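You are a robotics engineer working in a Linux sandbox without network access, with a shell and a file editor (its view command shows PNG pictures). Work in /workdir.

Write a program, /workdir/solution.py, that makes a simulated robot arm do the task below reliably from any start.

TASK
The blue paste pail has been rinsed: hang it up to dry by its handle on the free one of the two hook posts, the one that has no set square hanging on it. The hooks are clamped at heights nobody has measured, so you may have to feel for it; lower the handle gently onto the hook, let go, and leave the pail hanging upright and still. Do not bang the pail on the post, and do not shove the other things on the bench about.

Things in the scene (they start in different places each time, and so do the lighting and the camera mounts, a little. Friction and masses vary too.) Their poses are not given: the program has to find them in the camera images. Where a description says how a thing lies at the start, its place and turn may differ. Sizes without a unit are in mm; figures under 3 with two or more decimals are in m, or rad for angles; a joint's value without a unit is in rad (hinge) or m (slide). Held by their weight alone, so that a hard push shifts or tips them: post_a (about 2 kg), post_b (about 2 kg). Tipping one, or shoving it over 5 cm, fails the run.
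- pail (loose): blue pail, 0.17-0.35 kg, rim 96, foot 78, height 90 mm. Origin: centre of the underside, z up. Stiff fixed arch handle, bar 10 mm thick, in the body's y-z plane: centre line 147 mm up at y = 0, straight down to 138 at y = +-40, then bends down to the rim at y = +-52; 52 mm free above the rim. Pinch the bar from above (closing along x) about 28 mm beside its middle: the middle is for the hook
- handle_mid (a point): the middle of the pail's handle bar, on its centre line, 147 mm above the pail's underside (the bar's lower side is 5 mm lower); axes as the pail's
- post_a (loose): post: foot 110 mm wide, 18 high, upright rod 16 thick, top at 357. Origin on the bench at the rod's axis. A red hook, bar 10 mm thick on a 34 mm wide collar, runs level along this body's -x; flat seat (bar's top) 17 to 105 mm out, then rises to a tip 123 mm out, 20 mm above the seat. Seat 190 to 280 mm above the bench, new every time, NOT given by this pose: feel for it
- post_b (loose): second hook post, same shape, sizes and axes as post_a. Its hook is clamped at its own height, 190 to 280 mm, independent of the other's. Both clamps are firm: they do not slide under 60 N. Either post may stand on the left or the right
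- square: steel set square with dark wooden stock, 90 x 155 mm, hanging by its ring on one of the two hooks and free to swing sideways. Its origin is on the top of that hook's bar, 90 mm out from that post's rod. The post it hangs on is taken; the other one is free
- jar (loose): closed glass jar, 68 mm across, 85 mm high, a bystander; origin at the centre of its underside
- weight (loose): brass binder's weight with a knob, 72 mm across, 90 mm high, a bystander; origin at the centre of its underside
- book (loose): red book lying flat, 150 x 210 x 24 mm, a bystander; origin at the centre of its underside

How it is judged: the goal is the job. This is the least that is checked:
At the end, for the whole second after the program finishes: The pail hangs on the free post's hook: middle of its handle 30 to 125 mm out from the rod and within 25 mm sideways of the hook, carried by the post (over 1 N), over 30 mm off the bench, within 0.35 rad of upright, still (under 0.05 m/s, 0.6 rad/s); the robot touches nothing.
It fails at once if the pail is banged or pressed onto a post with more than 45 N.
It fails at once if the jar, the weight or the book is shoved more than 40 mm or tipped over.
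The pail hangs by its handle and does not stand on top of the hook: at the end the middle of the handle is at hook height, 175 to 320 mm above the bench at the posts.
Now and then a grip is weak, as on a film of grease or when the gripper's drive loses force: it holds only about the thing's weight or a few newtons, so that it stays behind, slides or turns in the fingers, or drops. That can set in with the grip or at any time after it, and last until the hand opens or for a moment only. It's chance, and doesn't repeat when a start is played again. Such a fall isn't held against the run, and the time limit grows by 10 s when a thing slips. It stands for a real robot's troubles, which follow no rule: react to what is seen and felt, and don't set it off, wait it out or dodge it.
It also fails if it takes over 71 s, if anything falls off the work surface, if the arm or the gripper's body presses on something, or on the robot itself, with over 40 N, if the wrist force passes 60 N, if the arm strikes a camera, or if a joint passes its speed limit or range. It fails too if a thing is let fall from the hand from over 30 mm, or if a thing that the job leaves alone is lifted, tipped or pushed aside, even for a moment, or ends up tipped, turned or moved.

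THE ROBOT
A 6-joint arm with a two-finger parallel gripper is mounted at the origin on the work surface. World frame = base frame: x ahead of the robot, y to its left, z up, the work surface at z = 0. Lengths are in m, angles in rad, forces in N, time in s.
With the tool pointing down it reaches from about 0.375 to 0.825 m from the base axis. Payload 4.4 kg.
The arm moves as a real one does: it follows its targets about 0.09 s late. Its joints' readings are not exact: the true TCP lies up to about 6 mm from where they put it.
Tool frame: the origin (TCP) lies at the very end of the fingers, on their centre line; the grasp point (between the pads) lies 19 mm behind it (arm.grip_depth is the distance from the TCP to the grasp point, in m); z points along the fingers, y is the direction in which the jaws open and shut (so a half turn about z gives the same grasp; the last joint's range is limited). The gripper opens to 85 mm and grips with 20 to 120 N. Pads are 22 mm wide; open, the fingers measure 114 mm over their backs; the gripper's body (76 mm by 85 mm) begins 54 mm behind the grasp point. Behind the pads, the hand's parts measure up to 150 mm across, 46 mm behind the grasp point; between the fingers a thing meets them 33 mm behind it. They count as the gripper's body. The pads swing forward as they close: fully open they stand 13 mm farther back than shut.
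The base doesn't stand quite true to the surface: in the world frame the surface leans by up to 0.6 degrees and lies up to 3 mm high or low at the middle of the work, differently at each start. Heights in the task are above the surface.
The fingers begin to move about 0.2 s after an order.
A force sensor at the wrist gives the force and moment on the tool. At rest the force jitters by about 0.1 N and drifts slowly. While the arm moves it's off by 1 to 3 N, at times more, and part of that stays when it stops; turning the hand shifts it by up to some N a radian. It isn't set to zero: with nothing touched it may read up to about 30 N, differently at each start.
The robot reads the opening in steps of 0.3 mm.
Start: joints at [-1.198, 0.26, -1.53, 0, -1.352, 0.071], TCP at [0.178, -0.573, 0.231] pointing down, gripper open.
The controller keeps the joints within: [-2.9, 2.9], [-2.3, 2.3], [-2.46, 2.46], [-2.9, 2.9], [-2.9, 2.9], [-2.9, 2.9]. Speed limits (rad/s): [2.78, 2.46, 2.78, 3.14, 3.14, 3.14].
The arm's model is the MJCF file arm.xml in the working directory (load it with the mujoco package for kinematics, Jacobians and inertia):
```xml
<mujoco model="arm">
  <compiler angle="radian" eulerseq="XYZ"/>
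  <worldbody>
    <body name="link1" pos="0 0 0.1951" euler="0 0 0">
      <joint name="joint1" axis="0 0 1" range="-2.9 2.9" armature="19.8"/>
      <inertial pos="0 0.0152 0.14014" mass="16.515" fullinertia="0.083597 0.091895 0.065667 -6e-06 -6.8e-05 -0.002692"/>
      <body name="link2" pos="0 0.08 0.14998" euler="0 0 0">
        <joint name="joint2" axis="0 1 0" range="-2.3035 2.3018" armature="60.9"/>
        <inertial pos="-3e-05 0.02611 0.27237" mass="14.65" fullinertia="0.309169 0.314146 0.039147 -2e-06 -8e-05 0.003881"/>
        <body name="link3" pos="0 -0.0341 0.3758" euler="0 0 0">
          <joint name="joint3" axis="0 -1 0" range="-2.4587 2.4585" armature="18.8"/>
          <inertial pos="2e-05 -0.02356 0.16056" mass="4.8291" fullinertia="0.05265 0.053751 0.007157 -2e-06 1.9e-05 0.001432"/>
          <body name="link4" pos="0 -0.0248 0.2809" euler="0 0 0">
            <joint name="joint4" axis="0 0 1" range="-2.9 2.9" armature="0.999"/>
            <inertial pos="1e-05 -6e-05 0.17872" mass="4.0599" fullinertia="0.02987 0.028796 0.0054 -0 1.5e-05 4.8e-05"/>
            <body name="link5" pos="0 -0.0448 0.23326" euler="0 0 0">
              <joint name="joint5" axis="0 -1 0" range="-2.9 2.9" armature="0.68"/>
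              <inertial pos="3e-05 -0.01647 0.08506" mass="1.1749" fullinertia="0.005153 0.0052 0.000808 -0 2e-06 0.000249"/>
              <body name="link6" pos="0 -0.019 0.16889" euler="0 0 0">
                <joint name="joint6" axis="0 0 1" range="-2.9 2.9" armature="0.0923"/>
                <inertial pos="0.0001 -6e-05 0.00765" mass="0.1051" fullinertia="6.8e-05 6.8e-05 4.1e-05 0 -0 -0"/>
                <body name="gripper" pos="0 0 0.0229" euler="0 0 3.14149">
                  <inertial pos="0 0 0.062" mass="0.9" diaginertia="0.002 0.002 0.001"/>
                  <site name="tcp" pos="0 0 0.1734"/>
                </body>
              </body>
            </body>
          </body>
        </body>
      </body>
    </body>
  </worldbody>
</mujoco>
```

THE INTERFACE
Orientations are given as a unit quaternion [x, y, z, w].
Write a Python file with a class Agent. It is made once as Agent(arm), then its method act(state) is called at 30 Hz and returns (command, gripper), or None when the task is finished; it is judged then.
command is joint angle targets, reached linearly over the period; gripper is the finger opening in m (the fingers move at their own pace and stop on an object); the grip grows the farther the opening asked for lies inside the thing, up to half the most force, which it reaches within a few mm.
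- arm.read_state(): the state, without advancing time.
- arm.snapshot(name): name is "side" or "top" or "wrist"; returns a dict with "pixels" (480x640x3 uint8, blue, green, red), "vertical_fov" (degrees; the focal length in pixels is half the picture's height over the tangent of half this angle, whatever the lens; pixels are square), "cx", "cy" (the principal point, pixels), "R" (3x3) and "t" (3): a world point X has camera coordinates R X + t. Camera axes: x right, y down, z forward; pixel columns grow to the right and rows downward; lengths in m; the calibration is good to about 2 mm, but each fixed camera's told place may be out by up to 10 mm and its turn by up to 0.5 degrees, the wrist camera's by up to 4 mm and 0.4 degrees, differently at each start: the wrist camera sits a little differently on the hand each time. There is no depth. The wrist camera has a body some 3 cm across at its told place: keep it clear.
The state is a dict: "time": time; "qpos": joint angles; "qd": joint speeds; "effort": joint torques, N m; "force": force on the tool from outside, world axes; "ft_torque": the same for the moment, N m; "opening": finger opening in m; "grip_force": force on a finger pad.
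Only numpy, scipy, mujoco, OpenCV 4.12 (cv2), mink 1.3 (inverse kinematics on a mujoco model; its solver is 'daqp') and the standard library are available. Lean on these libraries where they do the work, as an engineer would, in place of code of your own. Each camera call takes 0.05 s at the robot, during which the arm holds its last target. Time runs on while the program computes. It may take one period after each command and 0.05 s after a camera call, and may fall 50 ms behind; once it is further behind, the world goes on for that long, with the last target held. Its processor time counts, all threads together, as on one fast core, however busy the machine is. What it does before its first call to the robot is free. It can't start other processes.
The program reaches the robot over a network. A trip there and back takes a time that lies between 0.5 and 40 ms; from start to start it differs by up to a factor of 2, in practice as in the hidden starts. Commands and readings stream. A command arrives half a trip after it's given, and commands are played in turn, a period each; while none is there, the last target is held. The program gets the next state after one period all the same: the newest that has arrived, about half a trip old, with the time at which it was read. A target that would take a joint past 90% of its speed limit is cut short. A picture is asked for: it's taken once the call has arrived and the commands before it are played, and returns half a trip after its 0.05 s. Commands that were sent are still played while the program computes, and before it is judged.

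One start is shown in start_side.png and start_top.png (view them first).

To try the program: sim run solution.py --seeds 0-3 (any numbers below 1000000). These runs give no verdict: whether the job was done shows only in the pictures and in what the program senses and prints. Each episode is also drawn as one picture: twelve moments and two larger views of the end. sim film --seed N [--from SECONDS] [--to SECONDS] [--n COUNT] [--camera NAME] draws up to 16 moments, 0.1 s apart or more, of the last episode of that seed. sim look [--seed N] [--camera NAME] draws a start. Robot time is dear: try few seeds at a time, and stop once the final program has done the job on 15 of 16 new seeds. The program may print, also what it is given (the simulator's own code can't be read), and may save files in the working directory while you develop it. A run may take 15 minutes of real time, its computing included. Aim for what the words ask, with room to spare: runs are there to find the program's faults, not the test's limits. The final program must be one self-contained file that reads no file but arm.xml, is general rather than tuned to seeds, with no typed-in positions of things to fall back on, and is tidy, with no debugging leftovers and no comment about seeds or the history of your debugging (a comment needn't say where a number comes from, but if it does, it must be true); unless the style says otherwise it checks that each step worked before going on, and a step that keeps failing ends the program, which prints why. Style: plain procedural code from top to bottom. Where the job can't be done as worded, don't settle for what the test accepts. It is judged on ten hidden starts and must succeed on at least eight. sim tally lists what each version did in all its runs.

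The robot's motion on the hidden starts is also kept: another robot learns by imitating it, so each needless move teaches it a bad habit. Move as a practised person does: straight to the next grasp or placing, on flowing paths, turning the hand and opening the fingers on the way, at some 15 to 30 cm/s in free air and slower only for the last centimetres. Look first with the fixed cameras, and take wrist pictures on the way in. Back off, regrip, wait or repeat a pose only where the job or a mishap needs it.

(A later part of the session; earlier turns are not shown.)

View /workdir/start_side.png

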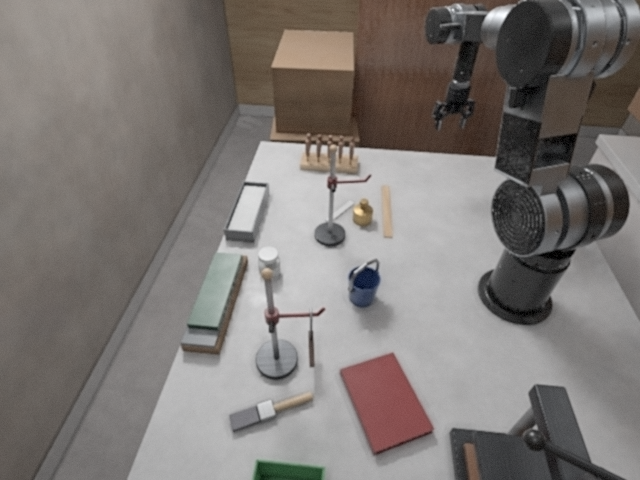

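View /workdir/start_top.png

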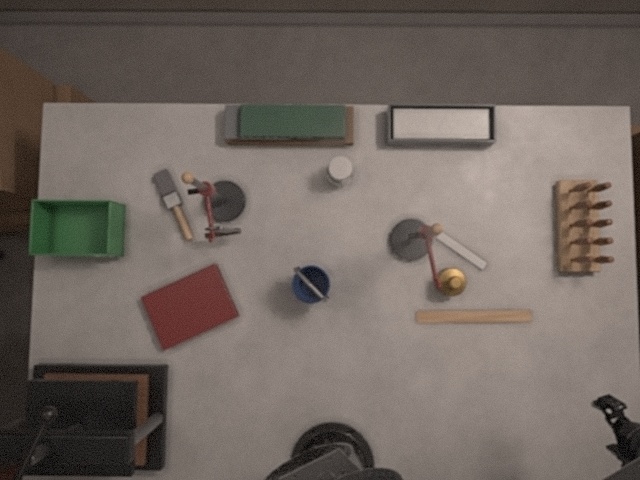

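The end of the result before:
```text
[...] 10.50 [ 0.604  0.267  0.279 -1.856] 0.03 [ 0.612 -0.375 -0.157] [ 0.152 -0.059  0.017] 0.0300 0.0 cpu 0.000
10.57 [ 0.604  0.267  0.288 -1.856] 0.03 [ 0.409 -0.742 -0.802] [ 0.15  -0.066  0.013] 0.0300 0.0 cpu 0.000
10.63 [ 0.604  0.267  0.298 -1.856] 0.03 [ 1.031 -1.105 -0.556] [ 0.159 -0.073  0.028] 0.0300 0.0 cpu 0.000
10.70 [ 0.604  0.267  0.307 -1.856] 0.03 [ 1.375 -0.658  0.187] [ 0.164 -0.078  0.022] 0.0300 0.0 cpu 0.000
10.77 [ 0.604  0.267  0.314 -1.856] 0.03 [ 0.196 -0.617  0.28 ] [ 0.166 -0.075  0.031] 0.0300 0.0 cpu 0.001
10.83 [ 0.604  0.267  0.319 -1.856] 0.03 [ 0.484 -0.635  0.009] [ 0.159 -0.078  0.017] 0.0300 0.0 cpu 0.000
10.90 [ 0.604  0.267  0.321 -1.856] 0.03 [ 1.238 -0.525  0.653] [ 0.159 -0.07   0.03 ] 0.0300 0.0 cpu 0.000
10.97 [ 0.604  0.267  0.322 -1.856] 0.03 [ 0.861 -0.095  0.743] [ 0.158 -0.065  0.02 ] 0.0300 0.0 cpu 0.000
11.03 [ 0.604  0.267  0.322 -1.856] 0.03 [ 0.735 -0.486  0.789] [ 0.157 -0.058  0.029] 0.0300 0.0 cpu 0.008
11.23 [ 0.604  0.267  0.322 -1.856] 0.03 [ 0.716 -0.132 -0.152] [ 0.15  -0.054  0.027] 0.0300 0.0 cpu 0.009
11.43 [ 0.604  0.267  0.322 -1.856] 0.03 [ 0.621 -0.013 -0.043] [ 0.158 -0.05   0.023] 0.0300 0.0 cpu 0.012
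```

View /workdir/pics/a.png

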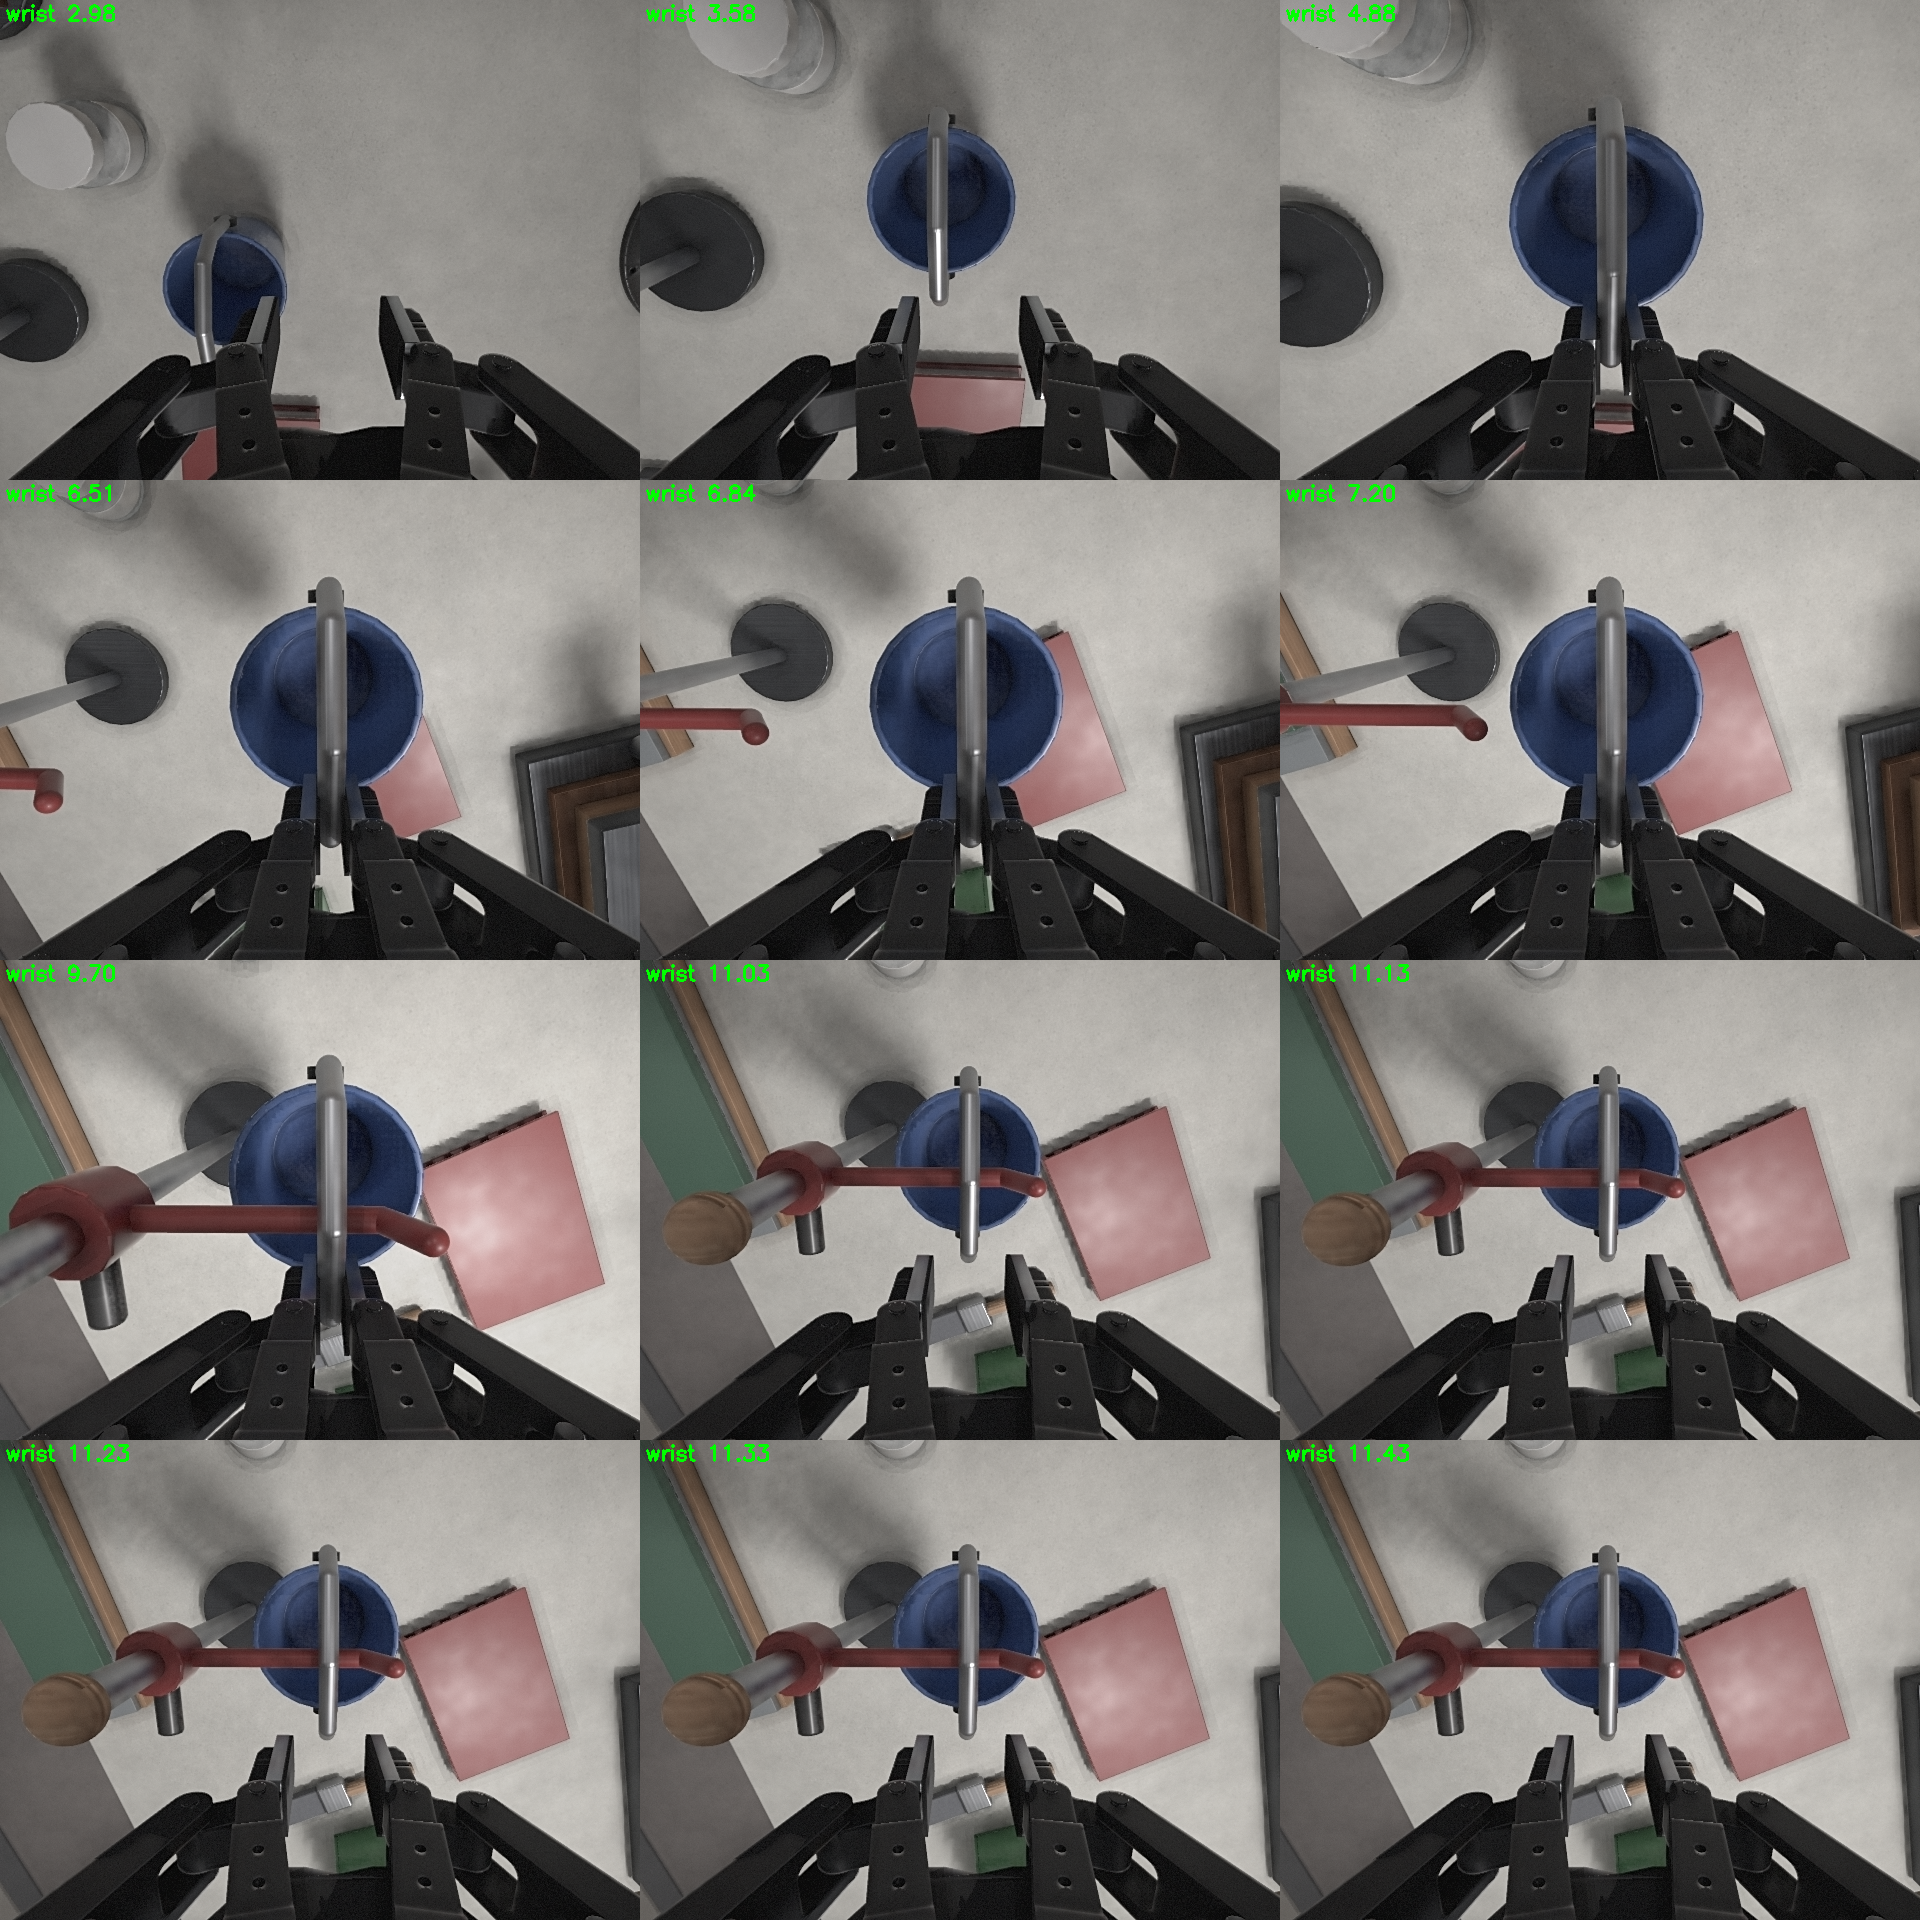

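```bash
cd /workdir; cat > cal.py <<'E'
from u import *
exec(open('head.py').read()+open('vis.py').read()+open('mot.py').read())
np.set_printoptions(precision=4,suppress=True,linewidth=200)
K=0
def project(view, points):
    cam = (points - view["eye"]) @ view["R"].T
    n=cam[..., :2] / np.maximum(cam[..., 2:], 1e-3)
    return n*(1+K*(n**2).sum(-1,keepdims=True)) * view["f"] + view["centre"]
def po(p,e):
    global RIM_R,RIM_Z
    RIM_R=p[6];RIM_Z=p[7];return pail_outline(p[:6],e)
def ho(p,e):
    global TIP_OUT,TIP_RISE,SEAT_END
    TIP_OUT,TIP_RISE,SEAT_END=p[4:];return hook_outline(p[:4],e)
ims=[]
for s,p0,h0 in ((0,[0.4754,0.1159,0.002,3.341,0,0],[0.6829,0.2143,0.2832,-0.2853]),(1,[0.5203,-0.0223,0.0023,3.1828,0,0],[0.586,-0.2194,0.1957,0.2627])):
  L=pickle.load(open(f'logs/s{s}.pkl','rb'));V=[make_view(r) for n,k,r in L['shots'][3:]]
  for K in (0.03,0,-0.03,-.06,-.1):
    p,m=fit_outline(V[:2],'blue',po,p0+[.048,.09],[.02,.02,.02,.1,0,0,.01,.0],(8,5,3,3))
    h,m2=fit_outline(V[3:8],'red',ho,h0+[.123,.02,.105],[.02,.02,.02,.1,.01,.01,.01],(10,5,3,3))
    print(s,K,p,'%.2f'%m,h,'%.2f'%m2)
    if K==0:
      for j in (0,1,3,5,6,7):
        im=cv2.resize(L['shots'][3+j][2]['pixels'],None,fx=1,fy=1)
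        o=po(p,V[j]['eye']) if j<2 else ho(h,V[j]['eye'])
        for q in project(V[j],o[0][o[2]]): cv2.circle(im,tuple(np.round(q).astype(int)),1,(0,255,0),-1)
        ims.append(im[80:380,:480])
cv2.imwrite('pics/a.png',cv2.resize(grid(ims,3),None,fx=1.4,fy=1.4))
E
python cal.py
```

View /workdir/pics/a.png

```text
0 0.03 [0.4748 0.1133 0.0086 3.3334 0.     0.     0.0458 0.09  ] 0.58 [ 0.6783  0.2154  0.2821 -0.2917  0.1181  0.019   0.1053] 0.64
0 0 [0.4747 0.1131 0.0097 3.3335 0.     0.     0.0456 0.09  ] 0.59 [ 0.6784  0.2148  0.2839 -0.2935  0.1182  0.0188  0.1059] 0.65
0 -0.03 [0.4747 0.1129 0.011  3.3328 0.     0.     0.0454 0.09  ] 0.59 [ 0.6794  0.2143  0.2849 -0.2922  0.1192  0.0187  0.1068] 0.60
0 -0.06 [0.4747 0.1127 0.0123 3.3322 0.     0.     0.0453 0.09  ] 0.59 [ 0.6796  0.2138  0.2859 -0.2935  0.1194  0.018   0.1074] 0.54
0 -0.1 [0.4747 0.1123 0.0139 3.3315 0.     0.     0.0452 0.09  ] 0.59 [ 0.6805  0.2137  0.2854 -0.2929  0.1205  0.0186  0.1076] 0.53
1 0.03 [ 0.52   -0.0227  0.0039  3.183   0.      0.      0.0472  0.09  ] 0.72 [ 0.5806 -0.2201  0.1947  0.2686  0.1182  0.0209  0.1068] 0.68
1 0 [ 0.52   -0.023   0.0053  3.1804  0.      0.      0.0471  0.09  ] 0.73 [ 0.5818 -0.2206  0.1965  0.264   0.1191  0.02    0.1084] 0.70
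1 -0.03 [ 0.5199 -0.0234  0.0067  3.1787  0.      0.      0.0469  0.09  ] 0.72 [ 0.5823 -0.2213  0.1983  0.2614  0.1193  0.0192  0.1085] 0.67
1 -0.06 [ 0.5199 -0.0237  0.0079  3.1792  0.      0.      0.0468  0.09  ] 0.67 [ 0.5817 -0.2222  0.2002  0.2586  0.1185  0.0183  0.106 ] 0.66
1 -0.1 [ 0.5198 -0.0241  0.0094  3.1799  0.      0.      0.0466  0.09  ] 0.62 [ 0.5801 -0.2245  0.204   0.2471  0.1162  0.0156  0.1034] 0.56
```

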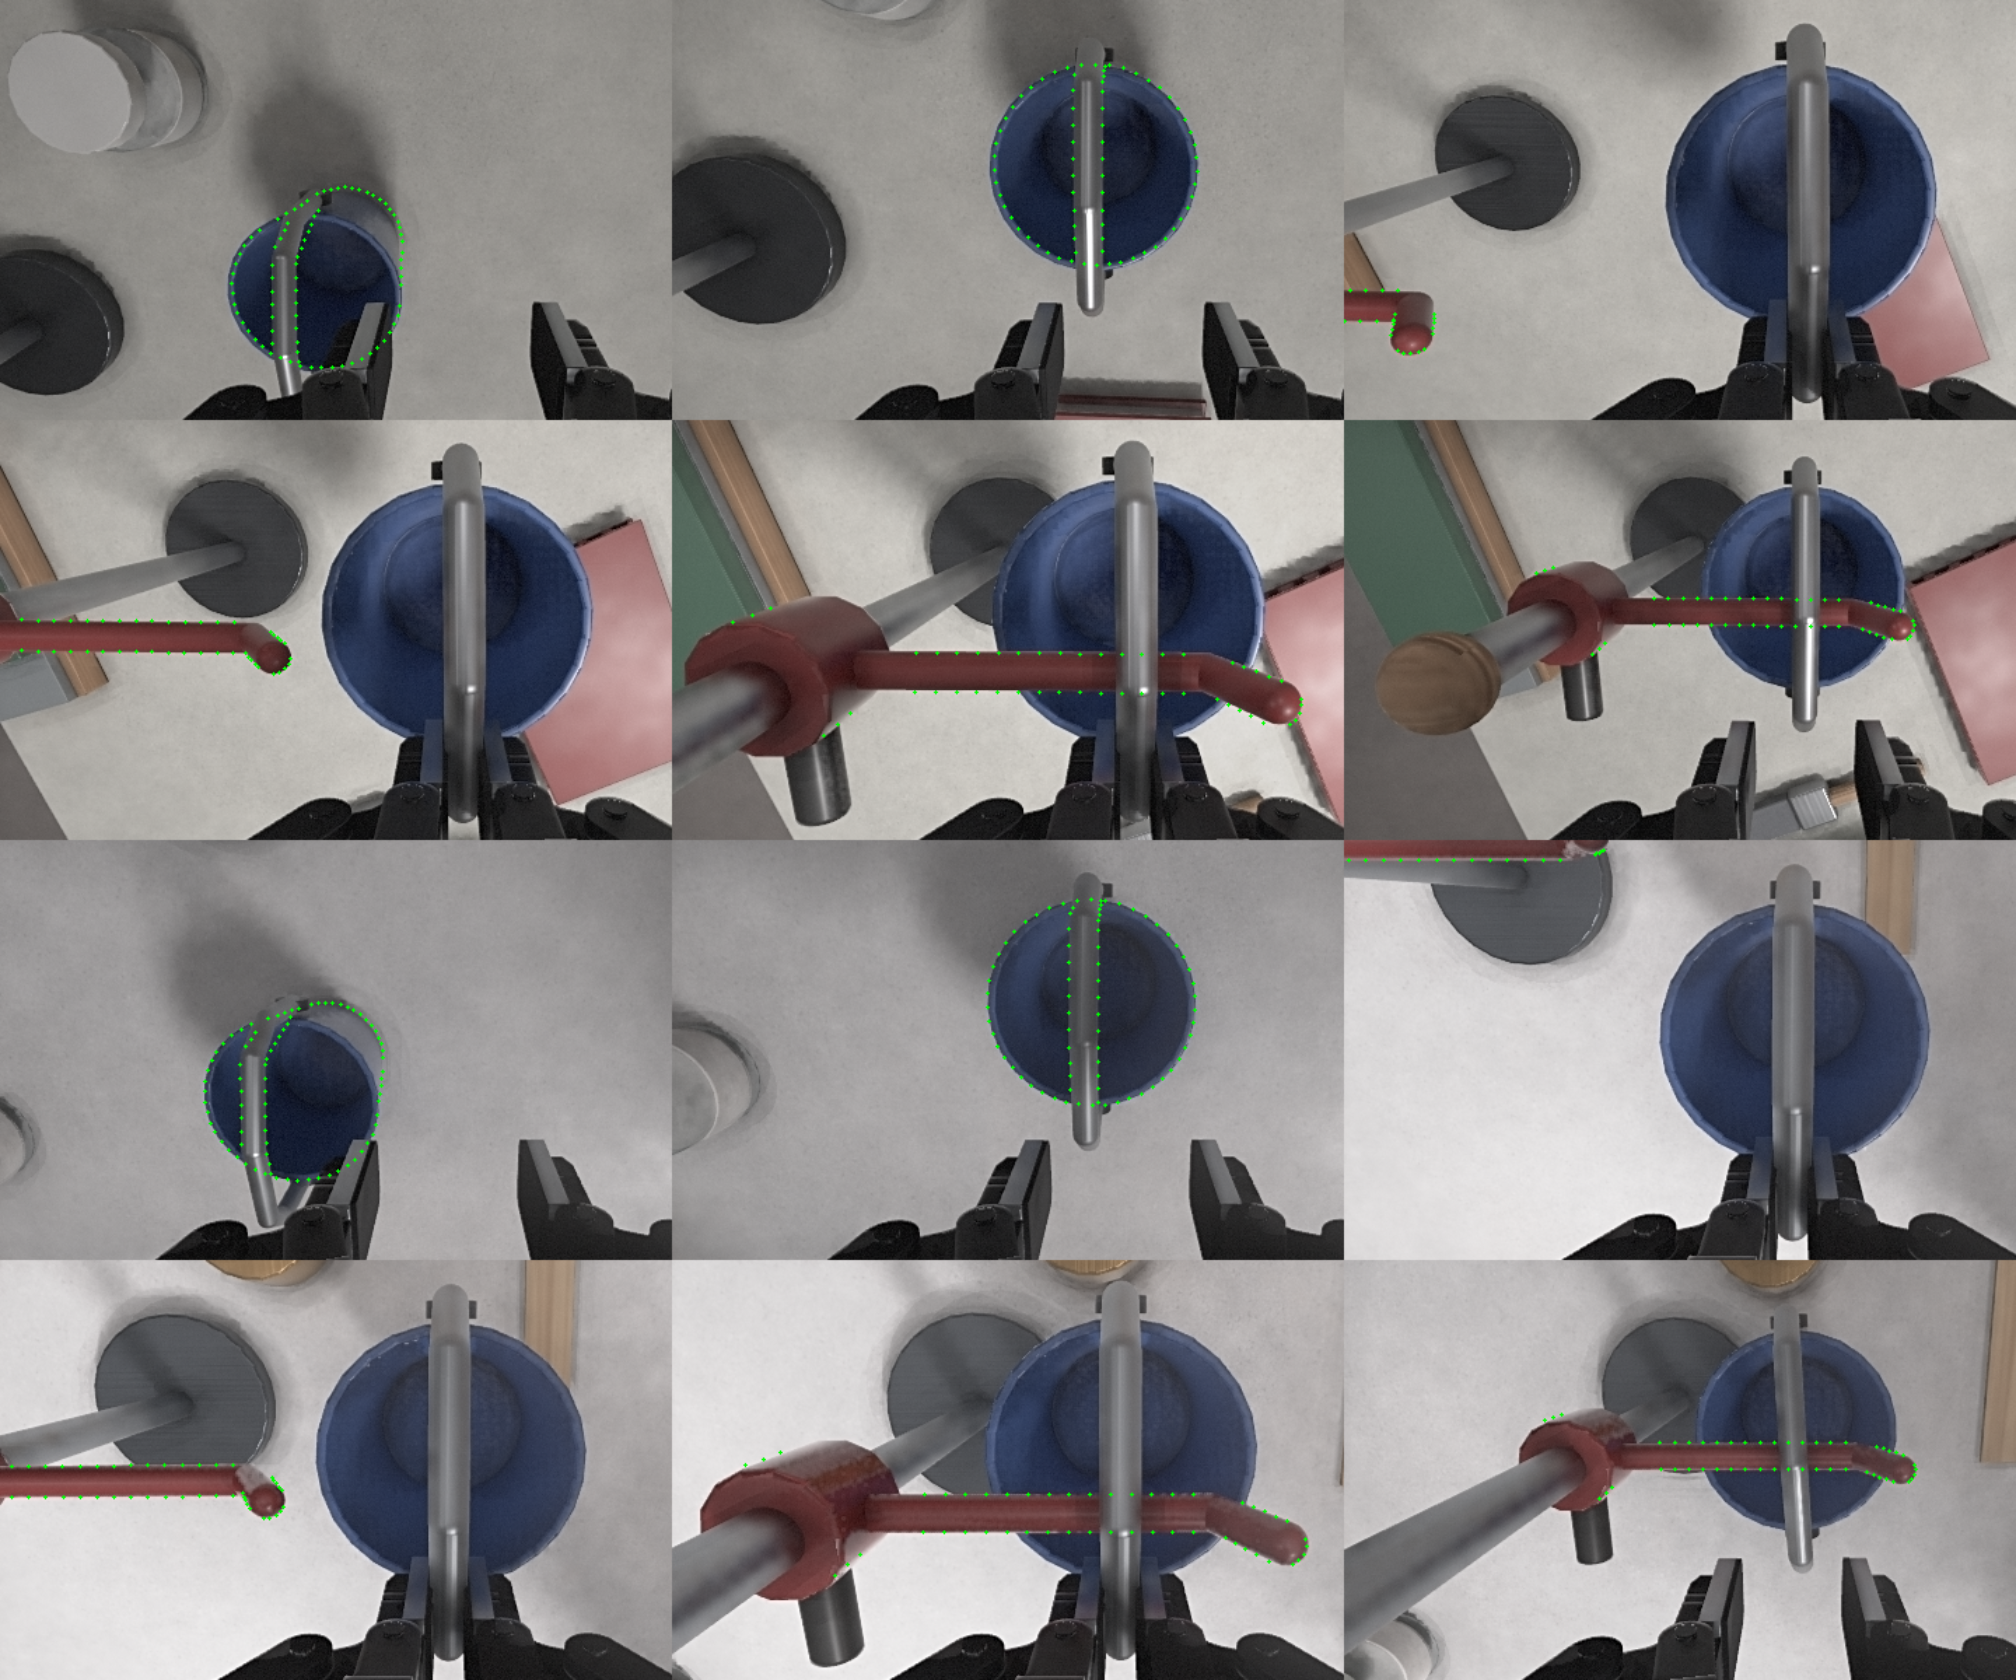

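```bash
cd /workdir; python - <<'E'
s=open('vis.py').read()
s=s.replace('''    shown = [facing != (eye[2] > RIM_Z), facing != (eye[2] < 0)]
''','''    overhead = eye[2] - RIM_Z > 1.5 * np.hypot(*eye[:2])    # walls seen edge-on lose their colour
    shown = [overhead | (facing != (eye[2] > RIM_Z)), ~overhead & (facing != (eye[2] < 0))]
''').replace("np.full(5, 0.2 < grazing < 2.9)","np.full(5, not overhead and 0.2 < grazing < 2.9)")
s=s.replace('''    fall = np.nan_to_num(profile[:, :-4] +''','''    profile = np.nan_to_num(profile, nan=np.nan)
    profile = np.clip(profile, 0, CAP * np.percentile(np.nan_to_num(profile).max(axis=1) * shown, 85))
    fall = np.nan_to_num(profile[:, :-4] +''').replace("    profile = np.nan_to_num(profile, nan=np.nan)\n","")
s=s.replace("max(0.015, 0.25 * np","max(0.012, 0.3 * np")
open('vis.py','w').write(s)
E
cat > cal.py <<'E'
from u import *
exec(open('head.py').read()+open('vis.py').read()+open('mot.py').read())
np.set_printoptions(precision=4,suppress=True,linewidth=200)
ims=[]
for s,p0,h0 in ((0,[0.4754,0.1159,0.002,3.341,0,0],[0.6829,0.2143,0.2832,-0.2853]),(1,[0.5203,-0.0223,0.0023,3.1828,0,0],[0.586,-0.2194,0.1957,0.2627])):
  L=pickle.load(open(f'logs/s{s}.pkl','rb'));V=[make_view(r) for n,k,r in L['shots'][3:]]
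  for CAP in (1,.5,.3):
    print(s,CAP)
    for vs in (V[:1],V[1:2],V[2:3],V[:2]):
      p,m=fit_outline(vs,'blue',pail_outline,p0,[.02,.02,.02,.1,0,0],(8,5,3,3));print('  p',p,'%.2f'%m)
    for vs in (V[3:5],V[4:6],V[3:6],V[6:7],V[7:8],V[6:8]):
      h,m2=fit_outline(vs,'red',hook_outline,h0,[.02,.02,.02,.1],(10,5,3,3));print('  h',h,hook_points(h,.09),'%.2f'%m2)
E
python cal.py
```

```text
0 1
  p [0.4758 0.1154 0.0064 3.3337 0.     0.    ] 0.66
  p [ 0.4752  0.1155 -0.0006  3.3306  0.      0.    ] 0.82
  p [0.4738 0.1155 0.0048 3.3142 0.     0.    ] 0.67
  p [0.4753 0.1157 0.0062 3.3305 0.     0.    ] 0.68
  h [ 0.6828  0.2148  0.2836 -0.2805] [0.5963 0.2397 0.2836] 0.39
  h [ 0.6835  0.2144  0.2819 -0.287 ] [0.5972 0.2399 0.2819] 0.62
  h [ 0.6829  0.2143  0.2832 -0.2856] [0.5966 0.2397 0.2832] 0.49
  h [ 0.6825  0.2148  0.2803 -0.2856] [0.5961 0.2401 0.2803] 0.71
  h [ 0.6826  0.2152  0.279  -0.2843] [0.5962 0.2405 0.279 ] 0.88
  h [ 0.6824  0.215   0.2799 -0.2852] [0.5961 0.2403 0.2799] 0.82
0 0.5
  p [0.4757 0.1153 0.0067 3.3338 0.     0.    ] 0.70
  p [0.4751 0.1159 0.0048 3.3223 0.     0.    ] 0.81
  p [0.4737 0.1156 0.0049 3.3132 0.     0.    ] 0.71
  p [0.4754 0.1157 0.0058 3.3379 0.     0.    ] 0.65
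  h [ 0.6827  0.2149  0.2837 -0.2796] [0.5962 0.2397 0.2837] 0.38
  h [ 0.6835  0.2145  0.2819 -0.2865] [0.5972 0.2399 0.2819] 0.60
  h [ 0.6829  0.2143  0.2832 -0.286 ] [0.5966 0.2397 0.2832] 0.48
  h [ 0.6825  0.2148  0.2804 -0.2854] [0.5962 0.2401 0.2804] 0.73
  h [ 0.6824  0.2152  0.2785 -0.2857] [0.5961 0.2405 0.2785] 0.88
  h [ 0.6825  0.215   0.2798 -0.2841] [0.5961 0.2402 0.2798] 0.77
0 0.3
  p [0.4757 0.1154 0.007  3.3315 0.     0.    ] 0.65
  p [0.4752 0.1159 0.0048 3.3128 0.     0.    ] 0.76
  p [0.4738 0.1156 0.0048 3.3102 0.     0.    ] 0.74
  p [0.4755 0.1157 0.0058 3.3411 0.     0.    ] 0.63
  h [ 0.6826  0.215   0.2838 -0.2785] [0.5961 0.2397 0.2838] 0.38
  h [ 0.6835  0.2145  0.2819 -0.2865] [0.5972 0.2399 0.2819] 0.57
  h [ 0.6829  0.2144  0.2833 -0.2846] [0.5965 0.2397 0.2833] 0.46
  h [ 0.6807  0.2148  0.2812 -0.2894] [0.5945 0.2405 0.2812] 0.71
  h [ 0.6823  0.2152  0.2788 -0.2853] [0.5959 0.2405 0.2788] 0.82
  h [ 0.6812  0.2149  0.2809 -0.287 ] [0.5949 0.2404 0.2809] 0.73
1 1
  p [ 0.5209 -0.0223  0.002   3.1945  0.      0.    ] 0.71
  p [ 0.5202 -0.0221  0.0009  3.177   0.      0.    ] 0.94
  p [ 0.5218 -0.0222  0.0014  3.174   0.      0.    ] 0.83
  p [ 0.5203 -0.0223  0.0026  3.1824  0.      0.    ] 0.79
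  h [ 0.5863 -0.2197  0.1957  0.2589] [ 0.4993 -0.2427  0.1957] 0.53
  h [ 0.5864 -0.2186  0.1938  0.2647] [ 0.4996 -0.2421  0.1938] 0.59
  h [ 0.5859 -0.2194  0.196   0.2653] [ 0.499 -0.243  0.196] 0.52
  h [ 0.5834 -0.2187  0.193   0.2672] [ 0.4966 -0.2424  0.193 ] 0.76
  h [ 0.5842 -0.2175  0.1944  0.2845] [ 0.4978 -0.2427  0.1944] 0.76
  h [ 0.5836 -0.2183  0.193   0.2716] [ 0.4969 -0.2424  0.193 ] 0.74
1 0.5
  p [ 0.5209 -0.0223  0.0021  3.1918  0.      0.    ] 0.68
  p [ 0.5202 -0.0221  0.0008  3.1771  0.      0.    ] 0.94
  p [ 0.5218 -0.0222  0.0014  3.1733  0.      0.    ] 0.89
  p [ 0.5203 -0.0223  0.0026  3.1812  0.      0.    ] 0.78
  h [ 0.5856 -0.2192  0.1967  0.2677] [ 0.4988 -0.243   0.1967] 0.61
  h [ 0.5863 -0.2185  0.194   0.2661] [ 0.4995 -0.2422  0.194 ] 0.63
  h [ 0.5859 -0.2193  0.1959  0.2667] [ 0.499  -0.243   0.1959] 0.63
  h [ 0.5835 -0.2188  0.1931  0.2664] [ 0.4967 -0.2425  0.1931] 0.71
  h [ 0.5837 -0.2185  0.1905  0.2685] [ 0.4969 -0.2423  0.1905] 0.63
  h [ 0.5836 -0.2186  0.1931  0.2699] [ 0.4968 -0.2426  0.1931] 0.72
1 0.3
  p [ 0.5208 -0.0223  0.0021  3.1901  0.      0.    ] 0.68
  p [ 0.5201 -0.0221  0.0008  3.1753  0.      0.    ] 0.86
  p [ 0.5217 -0.0222  0.0013  3.1715  0.      0.    ] 0.80
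  p [ 0.5203 -0.0224  0.0025  3.1791  0.      0.    ] 0.73
  h [ 0.5859 -0.2191  0.1958  0.2683] [ 0.4991 -0.2429  0.1958] 0.58
  h [ 0.5853 -0.2192  0.1964  0.2726] [ 0.4987 -0.2434  0.1964] 0.67
  h [ 0.5859 -0.219   0.1955  0.2692] [ 0.4991 -0.2429  0.1955] 0.65
  h [ 0.5834 -0.2187  0.193   0.2672] [ 0.4966 -0.2425  0.193 ] 0.73
  h [ 0.5835 -0.2187  0.1896  0.2644] [ 0.4966 -0.2422  0.1896] 0.63
  h [ 0.5835 -0.2185  0.1929  0.2701] [ 0.4968 -0.2425  0.1929] 0.72
```

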